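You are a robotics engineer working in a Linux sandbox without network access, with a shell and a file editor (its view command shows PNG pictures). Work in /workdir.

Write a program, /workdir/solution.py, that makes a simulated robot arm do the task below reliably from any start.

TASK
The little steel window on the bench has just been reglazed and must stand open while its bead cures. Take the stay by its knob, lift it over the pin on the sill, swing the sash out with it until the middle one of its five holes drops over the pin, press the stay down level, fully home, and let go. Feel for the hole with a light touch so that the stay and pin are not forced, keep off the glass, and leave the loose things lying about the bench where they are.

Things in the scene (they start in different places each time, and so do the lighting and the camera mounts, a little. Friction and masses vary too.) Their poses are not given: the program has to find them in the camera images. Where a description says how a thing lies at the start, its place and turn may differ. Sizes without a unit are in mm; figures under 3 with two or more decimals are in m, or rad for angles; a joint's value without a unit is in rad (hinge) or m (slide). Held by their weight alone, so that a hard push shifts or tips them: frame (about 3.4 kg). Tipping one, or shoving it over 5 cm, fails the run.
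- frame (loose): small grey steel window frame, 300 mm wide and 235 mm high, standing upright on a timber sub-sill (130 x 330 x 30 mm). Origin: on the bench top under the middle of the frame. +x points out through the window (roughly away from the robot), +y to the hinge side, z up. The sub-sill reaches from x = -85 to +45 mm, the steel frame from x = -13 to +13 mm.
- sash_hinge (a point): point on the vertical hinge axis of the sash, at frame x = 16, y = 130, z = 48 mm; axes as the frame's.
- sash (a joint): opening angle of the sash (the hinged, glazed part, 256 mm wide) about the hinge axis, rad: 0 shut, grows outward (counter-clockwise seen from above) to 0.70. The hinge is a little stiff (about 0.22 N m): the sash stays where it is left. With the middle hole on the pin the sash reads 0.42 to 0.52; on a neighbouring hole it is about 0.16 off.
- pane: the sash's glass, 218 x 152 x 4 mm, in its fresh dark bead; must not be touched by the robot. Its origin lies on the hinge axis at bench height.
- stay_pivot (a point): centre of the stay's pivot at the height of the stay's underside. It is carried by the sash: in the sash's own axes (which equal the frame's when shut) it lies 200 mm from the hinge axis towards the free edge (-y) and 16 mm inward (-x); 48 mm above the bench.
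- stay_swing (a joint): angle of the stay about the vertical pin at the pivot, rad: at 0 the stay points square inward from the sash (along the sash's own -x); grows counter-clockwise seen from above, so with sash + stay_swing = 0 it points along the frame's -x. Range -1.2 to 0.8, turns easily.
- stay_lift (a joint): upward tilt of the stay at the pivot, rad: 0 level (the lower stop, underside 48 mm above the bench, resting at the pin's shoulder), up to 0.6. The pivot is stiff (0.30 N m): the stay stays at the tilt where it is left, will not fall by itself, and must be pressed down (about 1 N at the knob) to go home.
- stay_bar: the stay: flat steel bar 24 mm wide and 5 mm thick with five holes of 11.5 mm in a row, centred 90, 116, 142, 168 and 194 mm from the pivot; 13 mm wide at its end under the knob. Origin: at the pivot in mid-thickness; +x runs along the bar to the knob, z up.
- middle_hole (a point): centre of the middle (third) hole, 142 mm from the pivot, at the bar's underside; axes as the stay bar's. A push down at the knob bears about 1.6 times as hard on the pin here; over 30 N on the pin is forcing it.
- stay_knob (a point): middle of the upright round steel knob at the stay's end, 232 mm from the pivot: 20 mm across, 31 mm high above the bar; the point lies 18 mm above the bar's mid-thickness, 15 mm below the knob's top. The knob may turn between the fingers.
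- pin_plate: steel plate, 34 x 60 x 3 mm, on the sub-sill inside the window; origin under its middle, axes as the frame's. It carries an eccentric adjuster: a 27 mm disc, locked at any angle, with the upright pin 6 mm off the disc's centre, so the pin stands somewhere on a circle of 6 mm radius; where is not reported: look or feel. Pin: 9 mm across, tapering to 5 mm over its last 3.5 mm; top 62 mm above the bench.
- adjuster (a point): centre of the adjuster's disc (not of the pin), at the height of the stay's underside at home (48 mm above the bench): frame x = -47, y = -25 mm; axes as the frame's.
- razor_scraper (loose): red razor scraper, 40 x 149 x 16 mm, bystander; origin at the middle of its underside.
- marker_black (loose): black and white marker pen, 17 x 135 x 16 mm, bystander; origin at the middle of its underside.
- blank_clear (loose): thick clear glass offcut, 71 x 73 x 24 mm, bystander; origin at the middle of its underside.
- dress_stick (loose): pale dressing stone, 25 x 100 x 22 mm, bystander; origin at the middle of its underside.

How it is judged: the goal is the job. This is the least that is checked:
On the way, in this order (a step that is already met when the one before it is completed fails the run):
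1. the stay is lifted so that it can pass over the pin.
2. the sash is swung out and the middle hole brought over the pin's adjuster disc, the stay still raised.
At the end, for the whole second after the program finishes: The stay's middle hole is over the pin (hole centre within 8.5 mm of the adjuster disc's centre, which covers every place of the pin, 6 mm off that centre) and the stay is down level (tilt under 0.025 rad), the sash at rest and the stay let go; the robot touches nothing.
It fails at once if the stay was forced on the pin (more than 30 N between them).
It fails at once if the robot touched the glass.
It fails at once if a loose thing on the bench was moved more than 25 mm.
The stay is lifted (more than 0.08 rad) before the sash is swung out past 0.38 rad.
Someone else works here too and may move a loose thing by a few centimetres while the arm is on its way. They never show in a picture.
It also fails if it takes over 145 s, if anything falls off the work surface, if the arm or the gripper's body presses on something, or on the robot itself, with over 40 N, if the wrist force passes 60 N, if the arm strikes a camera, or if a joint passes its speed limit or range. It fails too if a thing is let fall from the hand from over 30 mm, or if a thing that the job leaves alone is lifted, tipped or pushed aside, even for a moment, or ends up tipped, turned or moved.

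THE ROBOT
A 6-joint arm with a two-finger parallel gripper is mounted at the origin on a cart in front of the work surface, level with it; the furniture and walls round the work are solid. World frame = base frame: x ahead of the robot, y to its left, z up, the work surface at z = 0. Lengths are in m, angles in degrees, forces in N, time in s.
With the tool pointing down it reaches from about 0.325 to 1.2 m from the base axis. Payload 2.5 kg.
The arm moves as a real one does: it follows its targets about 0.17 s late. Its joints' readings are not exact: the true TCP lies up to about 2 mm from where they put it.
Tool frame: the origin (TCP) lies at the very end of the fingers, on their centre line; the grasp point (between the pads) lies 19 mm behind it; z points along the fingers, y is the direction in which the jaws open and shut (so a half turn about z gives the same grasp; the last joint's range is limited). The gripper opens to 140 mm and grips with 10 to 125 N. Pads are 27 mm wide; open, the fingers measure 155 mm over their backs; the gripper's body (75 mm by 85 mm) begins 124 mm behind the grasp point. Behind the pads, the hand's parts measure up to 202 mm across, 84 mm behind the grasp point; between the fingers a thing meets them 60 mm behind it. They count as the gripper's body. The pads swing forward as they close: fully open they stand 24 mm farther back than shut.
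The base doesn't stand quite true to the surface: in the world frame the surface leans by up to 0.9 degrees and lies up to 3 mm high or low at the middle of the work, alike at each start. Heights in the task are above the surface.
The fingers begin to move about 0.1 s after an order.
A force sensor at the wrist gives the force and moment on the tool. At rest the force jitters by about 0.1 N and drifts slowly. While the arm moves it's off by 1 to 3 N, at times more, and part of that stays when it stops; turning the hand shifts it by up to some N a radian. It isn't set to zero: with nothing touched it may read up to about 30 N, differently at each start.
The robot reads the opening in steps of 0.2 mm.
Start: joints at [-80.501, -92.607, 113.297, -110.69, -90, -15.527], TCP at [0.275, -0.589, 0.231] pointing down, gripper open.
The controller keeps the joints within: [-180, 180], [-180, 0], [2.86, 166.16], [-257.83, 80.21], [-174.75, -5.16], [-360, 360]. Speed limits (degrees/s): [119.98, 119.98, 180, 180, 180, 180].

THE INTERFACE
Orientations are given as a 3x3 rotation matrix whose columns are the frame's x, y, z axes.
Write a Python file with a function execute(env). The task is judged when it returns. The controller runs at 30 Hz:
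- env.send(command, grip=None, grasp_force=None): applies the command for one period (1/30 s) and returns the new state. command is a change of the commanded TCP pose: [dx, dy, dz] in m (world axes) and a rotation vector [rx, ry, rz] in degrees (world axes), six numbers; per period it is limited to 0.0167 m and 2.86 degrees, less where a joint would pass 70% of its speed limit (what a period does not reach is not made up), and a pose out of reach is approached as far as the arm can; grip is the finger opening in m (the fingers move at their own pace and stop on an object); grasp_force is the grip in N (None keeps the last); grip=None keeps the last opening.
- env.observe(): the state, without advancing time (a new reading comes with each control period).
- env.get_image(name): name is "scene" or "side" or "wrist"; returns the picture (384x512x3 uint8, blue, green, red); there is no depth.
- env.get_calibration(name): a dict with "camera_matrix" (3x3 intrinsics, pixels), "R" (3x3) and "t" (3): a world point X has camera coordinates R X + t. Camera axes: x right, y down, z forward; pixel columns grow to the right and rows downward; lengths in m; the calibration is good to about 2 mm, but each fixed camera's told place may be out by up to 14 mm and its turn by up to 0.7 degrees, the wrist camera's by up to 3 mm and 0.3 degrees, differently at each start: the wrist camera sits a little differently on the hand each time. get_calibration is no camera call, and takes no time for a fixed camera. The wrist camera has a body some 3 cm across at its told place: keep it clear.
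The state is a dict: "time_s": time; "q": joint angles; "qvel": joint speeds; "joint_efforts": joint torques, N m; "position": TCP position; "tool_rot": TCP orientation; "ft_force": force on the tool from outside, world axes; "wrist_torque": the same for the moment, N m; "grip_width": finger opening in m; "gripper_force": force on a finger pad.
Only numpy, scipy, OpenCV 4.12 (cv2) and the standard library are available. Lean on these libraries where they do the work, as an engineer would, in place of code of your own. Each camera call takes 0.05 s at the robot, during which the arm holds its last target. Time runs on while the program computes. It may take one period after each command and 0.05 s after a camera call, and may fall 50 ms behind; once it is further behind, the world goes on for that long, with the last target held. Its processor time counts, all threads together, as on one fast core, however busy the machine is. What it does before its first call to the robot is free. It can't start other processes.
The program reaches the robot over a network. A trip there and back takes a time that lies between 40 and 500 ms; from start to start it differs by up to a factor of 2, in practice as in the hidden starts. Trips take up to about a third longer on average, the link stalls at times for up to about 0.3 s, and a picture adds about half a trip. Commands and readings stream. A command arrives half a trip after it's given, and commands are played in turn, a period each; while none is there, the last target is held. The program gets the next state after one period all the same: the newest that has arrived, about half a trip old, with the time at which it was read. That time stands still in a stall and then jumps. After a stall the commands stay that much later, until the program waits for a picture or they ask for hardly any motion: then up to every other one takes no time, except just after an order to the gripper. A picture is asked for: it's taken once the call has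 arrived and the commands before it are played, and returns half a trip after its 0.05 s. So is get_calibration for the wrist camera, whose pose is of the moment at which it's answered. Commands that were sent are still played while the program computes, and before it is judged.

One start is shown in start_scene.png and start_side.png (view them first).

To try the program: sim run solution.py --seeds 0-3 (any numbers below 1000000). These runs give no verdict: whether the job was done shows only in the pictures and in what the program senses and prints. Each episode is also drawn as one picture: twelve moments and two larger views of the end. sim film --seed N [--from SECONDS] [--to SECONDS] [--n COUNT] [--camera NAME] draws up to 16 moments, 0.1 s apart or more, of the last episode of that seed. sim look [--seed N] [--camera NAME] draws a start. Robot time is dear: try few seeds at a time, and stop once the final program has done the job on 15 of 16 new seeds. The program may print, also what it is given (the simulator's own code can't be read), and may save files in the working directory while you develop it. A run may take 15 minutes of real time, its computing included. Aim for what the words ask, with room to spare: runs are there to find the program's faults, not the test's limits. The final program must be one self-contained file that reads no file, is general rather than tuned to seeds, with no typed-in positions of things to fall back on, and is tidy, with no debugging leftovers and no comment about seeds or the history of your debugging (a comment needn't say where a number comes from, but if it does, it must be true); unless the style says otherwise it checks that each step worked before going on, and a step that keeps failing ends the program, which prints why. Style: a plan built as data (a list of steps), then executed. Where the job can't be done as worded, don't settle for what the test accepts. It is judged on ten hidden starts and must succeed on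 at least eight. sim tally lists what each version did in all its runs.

View /workdir/start_scene.png

View /workdir/start_side.png

```bash
cd /workdir; ls -la; sim --help; sim run --help; sim look --help; sim film --help; nproc; python3 -c "import cv2,scipy,sys;print(cv2.__version__,scipy.__version__,sys.version)"
```

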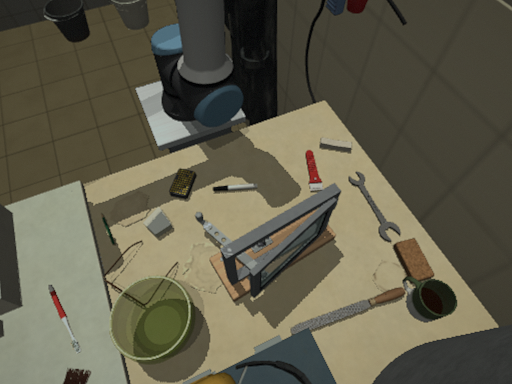

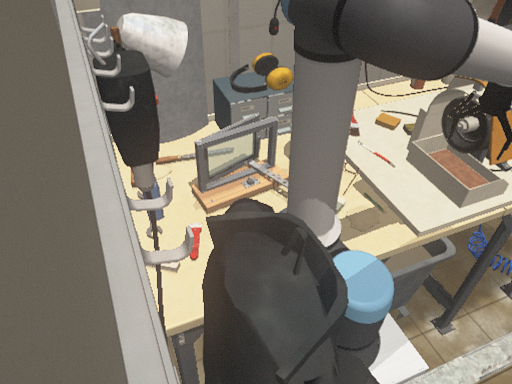

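```text
total 592
drwxr-xr-x  3 agent agent   4096 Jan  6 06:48 .
drwxr-xr-x 23 root  root    4096 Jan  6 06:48 ..
drwxr-xr-x  2 agent agent   4096 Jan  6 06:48 pics
-rw-r--r--  1 agent agent 257748 Jan  1  1970 start_scene.png
-rw-r--r--  1 agent agent 333476 Jan  1  1970 start_side.png
usage: sim [-h] {run,look,film,tally} ...

positional arguments:
  {run,look,film,tally}

options:
  -h, --help            show this help message and exit
usage: sim run [-h] [--seeds SEEDS] [--film] program

positional arguments:
  program

options:
  -h, --help     show this help message and exit
  --seeds SEEDS
  --film
usage: sim look [-h] [--seed SEED] [--camera CAMERA]

options:
  -h, --help       show this help message and exit
  --seed SEED
  --camera CAMERA
usage: sim film [-h] [--seed SEED] [--from START] [--to STOP] [--n N]
                [--camera CAMERA]

options:
  -h, --help       show this help message and exit
  --seed SEED
  --from START
  --to STOP
  --n N
  --camera CAMERA
4
4.12.0 1.16.1 3.13.15 (main, Aug  5 2026, 12:25:43) [GCC 15.3.0]
```

```bash
cd /workdir; for s in 0 1 2 3; do sim look --seed $s; done; sim look --seed 0 --camera wrist; ls pics; sim tally
```

```text
picture: /workdir/pics/look_1.png
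picture: /workdir/pics/look_2.png
picture: /workdir/pics/look_3.png
picture: /workdir/pics/look_4.png
picture: /workdir/pics/look_5.png
look_1.png
look_2.png
look_3.png
look_4.png
look_5.png
no runs yet
```

```bash
cd /workdir; python3 -c "
import cv2,numpy as np
im=[cv2.imread(f'pics/look_{i}.png') for i in range(1,6)]
print([i.shape for i in im])
cv2.imwrite('m.png',np.vstack([np.hstack(im[:2]),np.hstack(im[2:4])]))
"
```

View /workdir/m.png

View /workdir/pics/look_5.png

```text
[(384, 512, 3), (384, 512, 3), (384, 512, 3), (384, 512, 3), (384, 512, 3)]
```

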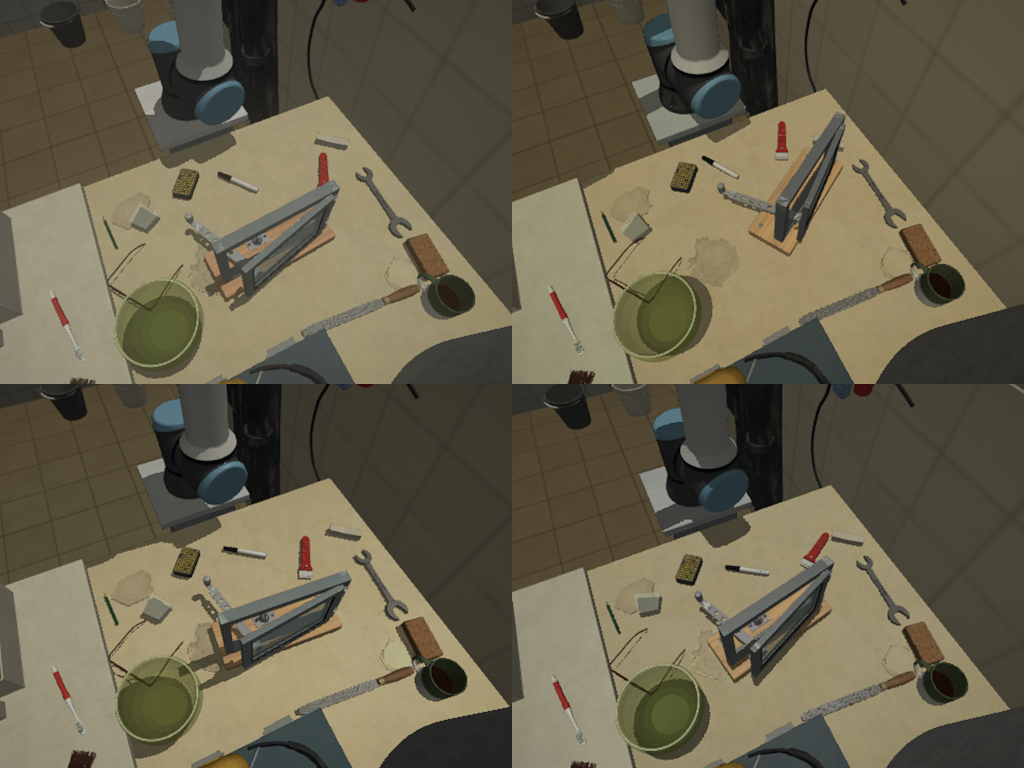

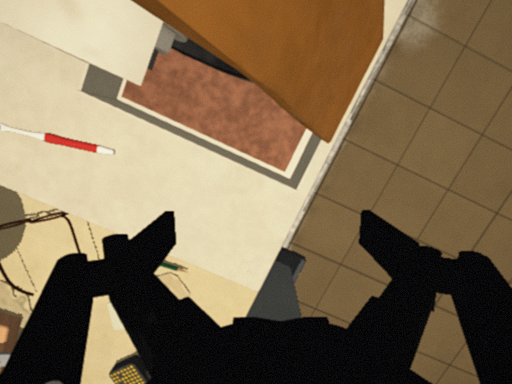

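```bash
cd /workdir; mkdir -p d; cat > p0.py <<'E'
import numpy as np, cv2, pickle
np.set_printoptions(precision=4,suppress=True)
def execute(env):
    s=env.observe(); print(s)
    o={'s':s}
    for n in ('scene','side','wrist'):
        c=env.get_calibration(n); im=env.get_image(n); o[n]=(c,im)
        print(n,c,'pos',-np.array(c['R']).T@c['t'],env.observe()['time_s'])
    R=np.array(s['tool_rot']);p=np.array(s['position'])
    print('cam in tool',R.T@(-np.array(c['R']).T@c['t']-p),R.T@np.array(c['R']).T)
    pickle.dump(o,open('/workdir/d/p0.pkl','wb'))
E
sim run p0.py --seeds 0; ls d pics
```

```text
seed 0: ran (3.32 s)
  peaks (forces smoothed over 0.04 s; joint_speed as a share of its limit): {'wrist_N': 0.07, 'joint_speed': 0.0}
  printed:
    {'time_s': 0.0, 'q': array([ -80.5018,  -92.6078,  113.299 , -110.6893,  -90.0003,  -15.5303]), 'qvel': array([ 0.0398, -0.0257, -0.1266, -0.0149, -0.107 ,  0.0056]), 'joint_efforts': array([  0.7239, -41.1978, -44.462 ,  -4.2498,   0.0006,   0.0084]), 'position': array([ 0.275 , -0.589 ,  0.2312]), 'tool_rot': array([[ 0.4231, -0.9061, -0.    ],
           [-0.9061, -0.4231,  0.    ],
           [-0.    , -0.    , -1.    ]]), 'ft_force': array([  3.8982,   7.5762, -12.6955]), 'wrist_torque': array([ 0.2401, -0.0145,  0.0659]), 'gripper_force': 0.0, 'grip_width': 0.13991900000000002}
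    scene {'camera_matrix': array([[341.146 ,   0.    , 252.8994],
           [  0.    , 341.146 , 193.1416],
           [  0.    ,   0.    ,   1.    ]]), 'R': array([[ 0.4385,  0.8984, -0.0227],
           [ 0.763 , -0.3855, -0.5188],
           [-0.4749,  0.2102, -0.8546]]), 't': array([-0.2283, -0.3114,  1.2162])} pos [ 0.9153 -0.1706  0.8726] 0.375
    side {'camera_matrix': array([[407.3407,   0.    , 250.2009],
           [  0.    , 407.3407, 190.093 ],
           [  0.    ,   0.    ,   1.    ]]), 'R': array([[-0.4347, -0.9006,  0.0004],
           [-0.6115,  0.2949, -0.7343],
           [ 0.6611, -0.3195, -0.6789]]), 't': array([0.2332, 0.3308, 1.0528])} pos [-0.3924  0.4488  0.9575] 0.925
    wrist {'camera_matrix': array([[274.1678,   0.    , 258.9209],
           [  0.    , 274.1678, 191.2542],
           [  0.    ,   0.    ,   1.    ]]), 'R': array([[-0.9066, -0.4221, -0.0008],
           [-0.4136,  0.888 ,  0.2009],
           [-0.0841,  0.1825, -0.9796]]), 't': array([0.0071, 0.6105, 0.5897])} pos [ 0.3085 -0.6467  0.4551] 1.875
    cam in tool [ 0.0665 -0.006  -0.2239] [[-0.0011 -0.9796 -0.2009]
     [ 1.     -0.0009 -0.001 ]
     [ 0.0008 -0.2009  0.9796]]
1 run
d:
p0.pkl

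pics:
look_1.png
look_2.png
look_3.png
look_4.png
look_5.png
```

```bash
cd /workdir; for s in 4 5 6 7 8 9 10 11 12 13 14 15; do sim look --seed $s >/dev/null; done; python3 -c "
import cv2,numpy as np,pickle
o=pickle.load(open('d/p0.pkl','rb'))
c,im=o['scene']
def bp(u,v,z):
    C=-c['R'].T@c['t'];d=c['R'].T@np.linalg.solve(c['camera_matrix'],[u,v,1]);return (C+d*(z-C[2])/d[2]).round(3)
print(bp(189,217,.08),bp(334,235,.03),bp(226,299,.03),bp(205,258,.03),bp(336,184,.265),bp(216,243,.265),bp(336,184,.235),bp(216,243,.235))
cv2.imwrite('z.png',cv2.resize(im[150:330,150:390],None,fx=4,fy=4,interpolation=cv2.INTER_CUBIC))
im=[cv2.resize(cv2.imread(f'pics/look_{i}.png')[90:330,130:390],None,fx=1.5,fy=1.5) for i in range(6,18)]
cv2.imwrite('m.png',np.vstack([np.hstack(im[i:i+4]) for i in (0,4,8)]))
"
```

View /workdir/m.png

View /workdir/z.png

```text
[ 0.465 -0.157  0.08 ] [0.663 0.173 0.03 ] [ 0.689 -0.154  0.03 ] [ 0.568 -0.161  0.03 ] [0.636 0.145 0.265] [ 0.646 -0.133  0.265] [0.623 0.16  0.235] [ 0.633 -0.132  0.235]
```

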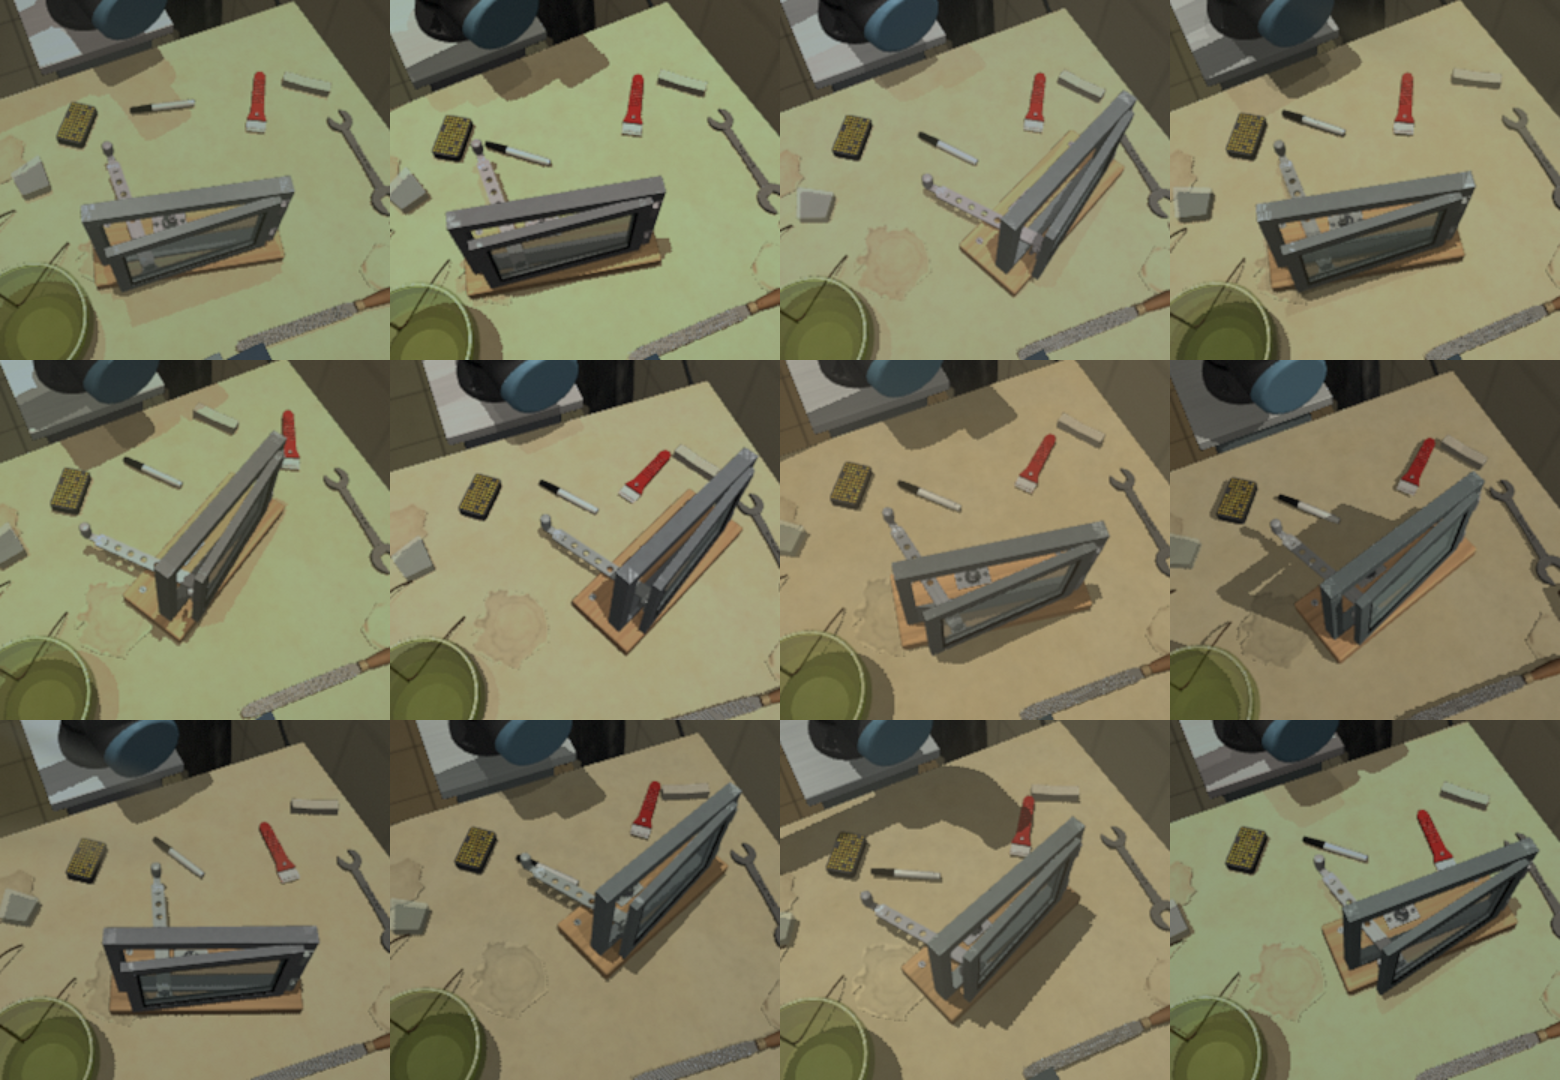

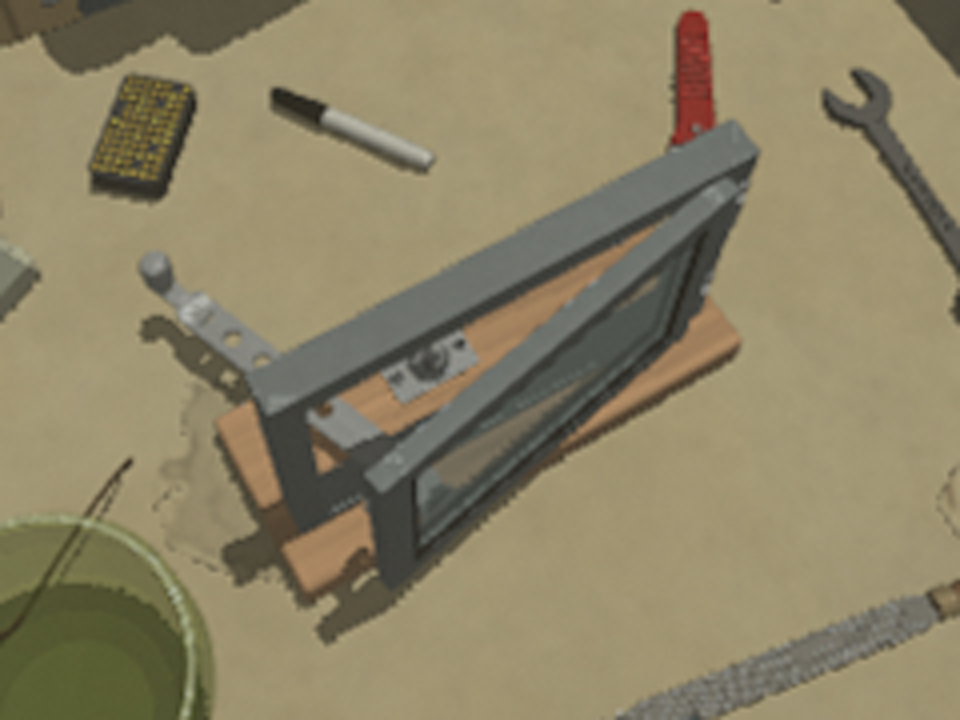

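```bash
cd /workdir; cat > p1.py <<'E'
import numpy as np, cv2, pickle
from scipy.spatial.transform import Rotation as Rot
np.set_printoptions(precision=4,suppress=True)
def tool(yaw,pitch):
    return (Rot.from_euler('z',yaw,degrees=True)*Rot.from_euler('y',-pitch,degrees=True)).as_matrix()@np.diag([1,-1,-1.])
def execute(env):
    s=env.observe(); P=np.array(s['position']);R=np.array(s['tool_rot'])
    def move(p,r,v=.25,grip=None):
        nonlocal P,R
        d=np.array(p)-P; w=Rot.from_matrix(r@R.T).as_rotvec(degrees=True)
        n=int(30*max(np.linalg.norm(d)/v,np.linalg.norm(w)/40,.4)*1.5)
        u=np.linspace(0,1,n+1);u=np.diff(u*u*(3-2*u))
        for k in u: env.send(np.r_[d*k,w*k],grip=grip)
        P=np.array(p);R=r
    out=[]
    def shot(n='wrist'):
        for i in range(12): env.send(np.zeros(6))
        im=env.get_image(n);c=env.get_calibration(n);s=env.observe()
        print(s['time_s'],s['position']-P,s['ft_force'],s['q'])
        out.append((n,c,im,s))
    shot('scene');shot('side')
    move(P+[0,0,.17],R)
    move([.45,0,.40],tool(0,25));shot()
    move([.52,0,.34],tool(0,0));shot()
    move([.47,-.06,.2],tool(0,10),grip=.05);shot()
    move([.47,-.15,.13],tool(10,0));shot()
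    move([.50,-.02,.11],tool(0,0),grip=.02);shot();shot('scene');shot('side')
    pickle.dump(out,open('/workdir/d/p1.pkl','wb'))
E
sim run p1.py --seeds 0; python3 -c "
import cv2,numpy as np,pickle
o=pickle.load(open('d/p1.pkl','rb'))
im=[cv2.resize(x[2],None,fx=1.7,fy=1.7,interpolation=cv2.INTER_CUBIC) for x in o[2:8]]
cv2.imwrite('m.png',np.vstack([np.hstack(im[i:i+2]) for i in (0,2,4)]))
"
```

View /workdir/m.png

```text
seed 0: stopped at 5.33 s: the arm or the gripper's body pressed on something with over 40 N (arm upper on wall_y1_c0) (5.33 s)
  peaks (forces smoothed over 0.04 s; joint_speed as a share of its limit): {'wrist_N': 8.15, 'joint_speed': 0.17}
  printed:
    0.775 [ 0. -0.  0.] [  3.8534   7.5533 -12.7507] [ -80.5009  -92.6066  113.2948 -110.688   -90.0007  -15.5288]
    1.7083 [ 0. -0. -0.] [  3.9461   7.5814 -12.7068] [ -80.5022  -92.606   113.298  -110.6908  -89.999   -15.5266]
seed 0 drawn, picture: /workdir/pics/film_2_0.png
1 run
Traceback (most recent call last):
  File "<string>", line 3, in <module>
    o=pickle.load(open('d/p1.pkl','rb'))
                  ~~~~^^^^^^^^^^^^^^^^^
FileNotFoundError: [Errno 2] No such file or directory: 'd/p1.pkl'
```

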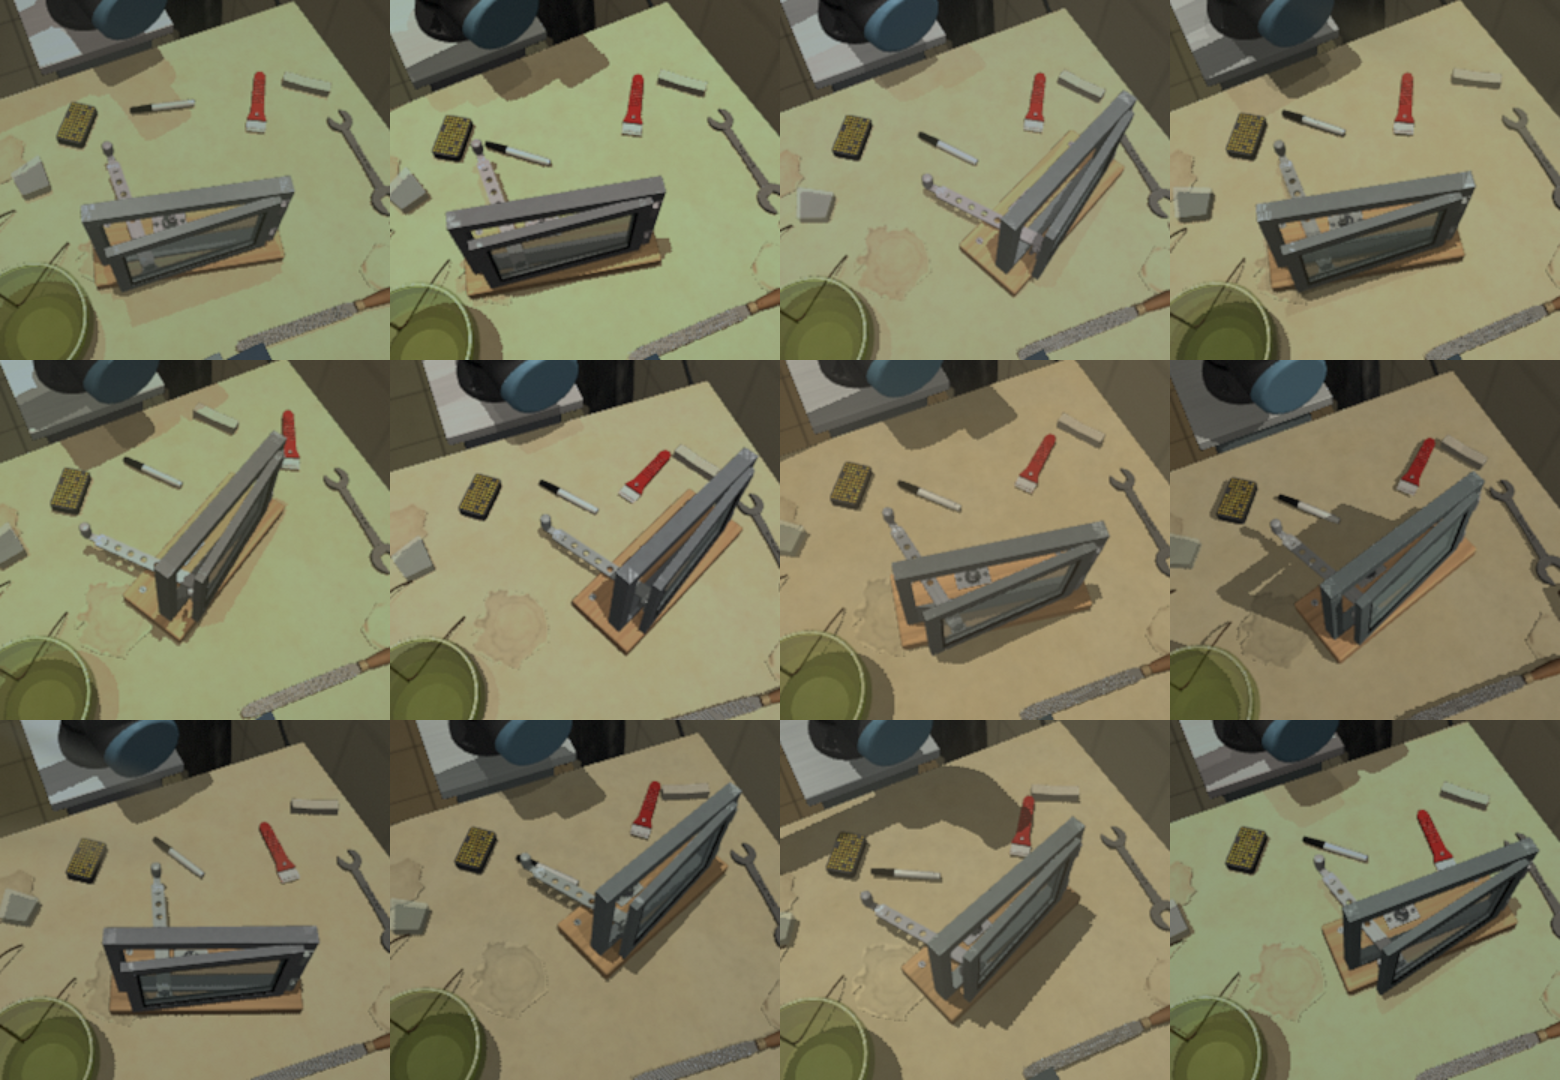

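View /workdir/pics/film_2_0.png

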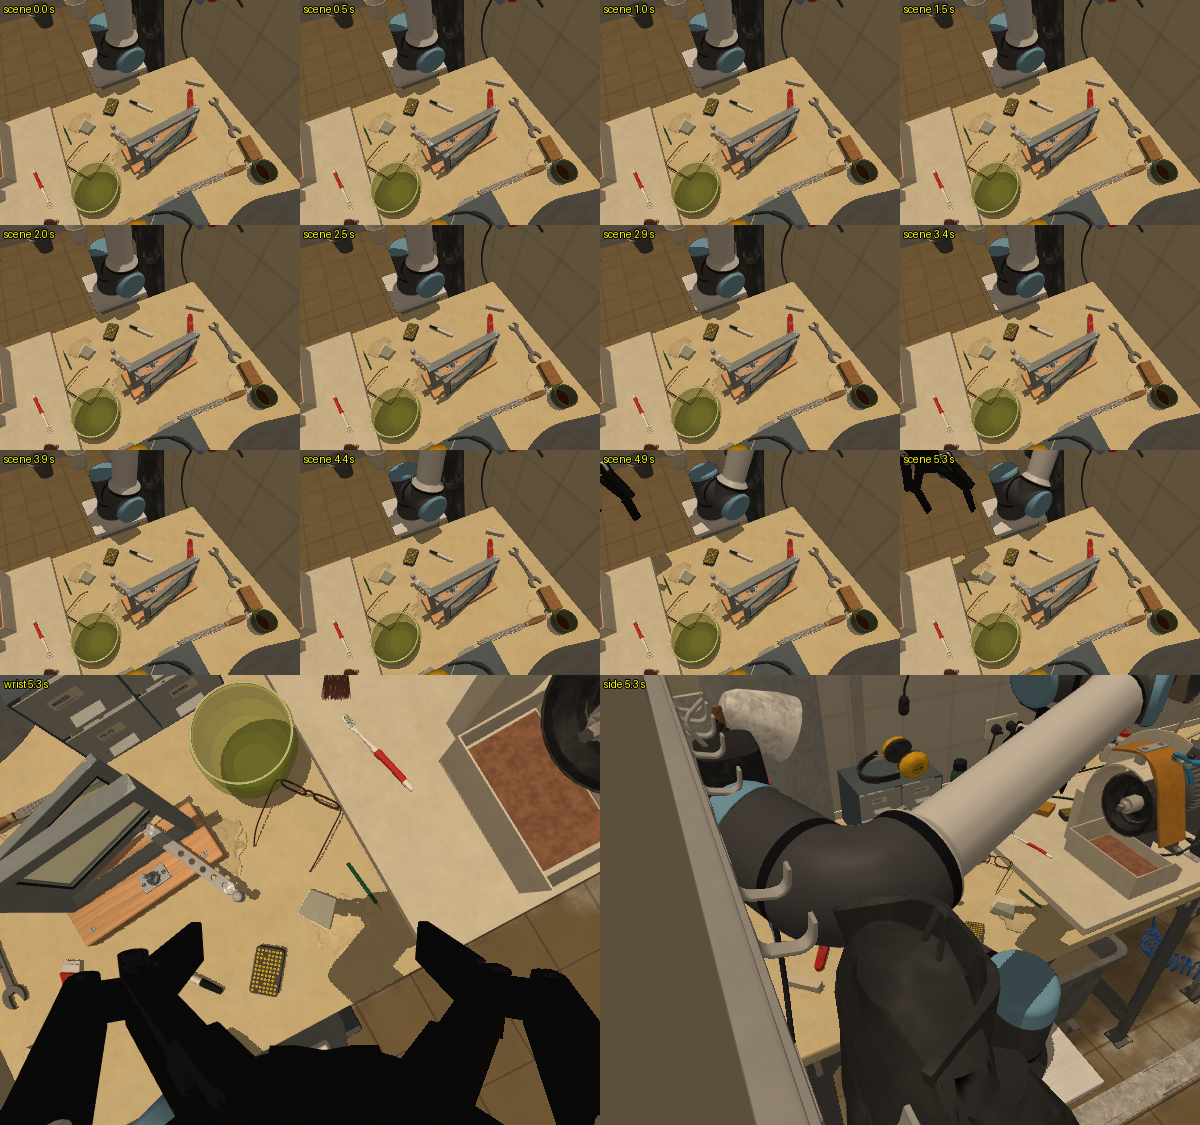

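```bash
cd /workdir; cat > kin.py <<'E'
import numpy as np
from scipy.spatial.transform import Rotation as Rot
from scipy.optimize import least_squares
d=[.1807,0,0,.17415,.11985,.11655+.2428];a=[0,-.6127,-.57155,0,0,0];al=[np.pi/2,0,0,np.pi/2,-np.pi/2,0]
def fk(q):
    T=np.diag([-1,-1,1,1.]);o=[]
    for i in range(6):
        c,s=np.cos(q[i]),np.sin(q[i]);ca,sa=np.cos(al[i]),np.sin(al[i])
        T=T@np.array([[c,-s*ca,s*sa,a[i]*c],[s,c*ca,-c*sa,a[i]*s],[0,sa,ca,d[i]],[0,0,0,1]]);o.append(T)
    return o
q0=np.radians([-80.501,-92.607,113.297,-110.69,-90,-15.527])
def tool(yaw,pitch):
    return (Rot.from_euler('z',yaw,degrees=True)*Rot.from_euler('y',-pitch,degrees=True)).as_matrix()@np.diag([1,-1,-1.])
R0=fk(q0)[-1][:3,:3].T@tool(-64.97,0)
def ik(p,R):
    f=lambda q:np.r_[fk(q)[-1][:3,3]-p,Rot.from_matrix(fk(q)[-1][:3,:3]@R0@R.T).as_rotvec()]
    return least_squares(f,q0).x
def info(p,yaw,pitch):
    q=ik(np.array(p),tool(yaw,pitch));o=fk(q);e=o[1][:3,3]+o[1][:3,2]*.176
    print(p,yaw,pitch,np.degrees(q).round(0),'elbow',e.round(2),'w1',o[2][:3,3].round(2))
if __name__=='__main__':
    print(fk(q0)[-1].round(3))
    info([.38,-.22,.4],-24,16);info([.45,0,.4],0,25);info([.52,0,.34],0,0);info([.47,-.06,.2],0,10);info([.47,-.15,.13],10,0);info([.5,-.02,.11],0,0);info([.40,-.13,.07],30,0);info([.40,-.13,.15],30,10);info([.40,-.13,.3],30,0);info([.44,.1,.2],-30,10)
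E
python3 kin.py
```

```text
[[-0.906 -0.423  0.     0.275]
 [-0.423  0.906  0.    -0.589]
 [-0.    -0.    -1.     0.231]
 [ 0.     0.     0.     1.   ]]
[0.38, -0.22, 0.4] -24 16 [ -63. -130.  123.  -96.  -80.  -37.] elbow [-0.02  0.43  0.65] w1 [ 0.08 -0.16  0.72]
[0.45, 0, 0.4] 0 25 [ -36. -135.  128. -103.  -76.  -33.] elbow [-0.25  0.4   0.61] w1 [ 0.11 -0.08  0.68]
[0.52, 0, 0.34] 0 0 [ -20. -109.  115.  -96.  -90.  -20.] elbow [-0.13  0.23  0.76] w1 [ 0.35 -0.12  0.7 ]
[0.47, -0.06, 0.2] 0 10 [ -33. -118.  137. -117.  -85.  -33.] elbow [-0.14  0.3   0.72] w1 [ 0.21 -0.14  0.54]
[0.47, -0.15, 0.13] 10 0 [ -38. -105.  134. -120.  -90.  -48.] elbow [-0.01  0.23  0.77] w1 [ 0.27 -0.21  0.49]
[0.5, -0.02, 0.11] 0 0 [ -23. -102.  135. -123.  -90.  -23.] elbow [-0.05  0.21  0.78] w1 [ 0.32 -0.13  0.47]
[0.4, -0.13, 0.07] 30 0 [ -42. -109.  145. -125.  -90.  -72.] elbow [-0.03  0.27  0.76] w1 [ 0.19 -0.18  0.43]
[0.4, -0.13, 0.15] 30 10 [ -52. -121.  142. -113.  -80.  -82.] elbow [-0.05  0.36  0.71] w1 [ 0.13 -0.17  0.5 ]
[0.4, -0.13, 0.3] 30 0 [ -42. -120.  125.  -95.  -90.  -72.] elbow [-0.11  0.34  0.71] w1 [ 0.19 -0.18  0.66]
[0.44, 0.1, 0.2] -30 10 [  -7. -118.  137. -118.  -94.   23.] elbow [-0.27  0.21  0.72] w1 [ 0.25 -0.03  0.53]
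```

```bash
cd /workdir; python3 - <<'E'
s=open('p1.py').read()
a=s.index("    move([.45,0,.40]");b=s.index("    pickle.dump")
s=s[:a]+'''    move([.50,-.35,.40],tool(-30,0))
    move([.56,0,.36],tool(0,0));shot()
    move([.50,-.05,.30],tool(0,0),grip=.05);shot()
    move([.49,-.06,.2],tool(0,0));shot()
    move([.47,-.15,.12],tool(15,0));shot()
    move([.51,-.02,.10],tool(0,0),grip=.02);shot()
    move([.51,-.07,.10],tool(0,0));shot();shot('scene');shot('side')
'''+s[b:]
open('p1.py','w').write(s)
E
sim run p1.py --seeds 0 && python3 -c "
import cv2,numpy as np,pickle
o=pickle.load(open('d/p1.pkl','rb'))
im=[cv2.resize(x[2],None,fx=1.7,fy=1.7,interpolation=cv2.INTER_CUBIC) for x in o[2:8]]
cv2.imwrite('m.png',np.vstack([np.hstack(im[i:i+2]) for i in (0,2,4)]))
"
```

View /workdir/m.png

```text
seed 0: ran (21.3 s)
  peaks (forces smoothed over 0.04 s; joint_speed as a share of its limit): {'wrist_N': 1.54, 'joint_speed': 0.3}
  printed:
    0.775 [ 0. -0.  0.] [  3.8534   7.5533 -12.7507] [ -80.5009  -92.6066  113.2948 -110.688   -90.0007  -15.5288]
    1.7083 [ 0. -0. -0.] [  3.9461   7.5814 -12.7068] [ -80.5022  -92.606   113.298  -110.6908  -89.999   -15.5266]
    8.175 [ 0. -0.  0.] [  1.9832   6.8615 -12.7712] [ -18.1029 -104.7633  110.1229  -95.3602  -89.9987  -18.1002]
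    9.975 [ 0. -0.  0.] [  1.7617   6.6992 -12.7459] [ -25.9718 -110.1817  119.8532  -99.6753  -89.9979  -25.9696]
    11.8167 [ 0. -0.  0.] [  1.7475   6.7271 -12.8842] [ -27.6194 -108.2328  129.0343 -110.8052  -90.0012  -27.6204]
    13.775 [ 0. -0.  0.] [  1.3738   6.3073 -12.7249] [ -38.355  -103.8546  135.0459 -121.1936  -89.9992  -53.3532]
    15.9 [ 0. -0.  0.] [  1.8245   6.6366 -12.8108] [ -22.1805 -100.4066  134.9119 -124.5097  -89.9998  -22.1781]
    17.8417 [ 0. -0.  0.] [  1.7512   6.8419 -12.7944] [ -27.5734  -99.8983  134.5234 -124.6293  -89.9982  -27.5715]
    18.8667 [-0. -0. -0.] [  1.8278   6.7727 -12.7676] [ -27.5722  -99.8994  134.5264 -124.6267  -89.9992  -27.5711]
    19.8333 [ 0. -0.  0.] [  1.7826   6.8274 -12.77  ] [ -27.5717  -99.8988  134.523  -124.6255  -90.0007  -27.5722]
seed 0 drawn, picture: /workdir/pics/film_3_0.png
1 run
```

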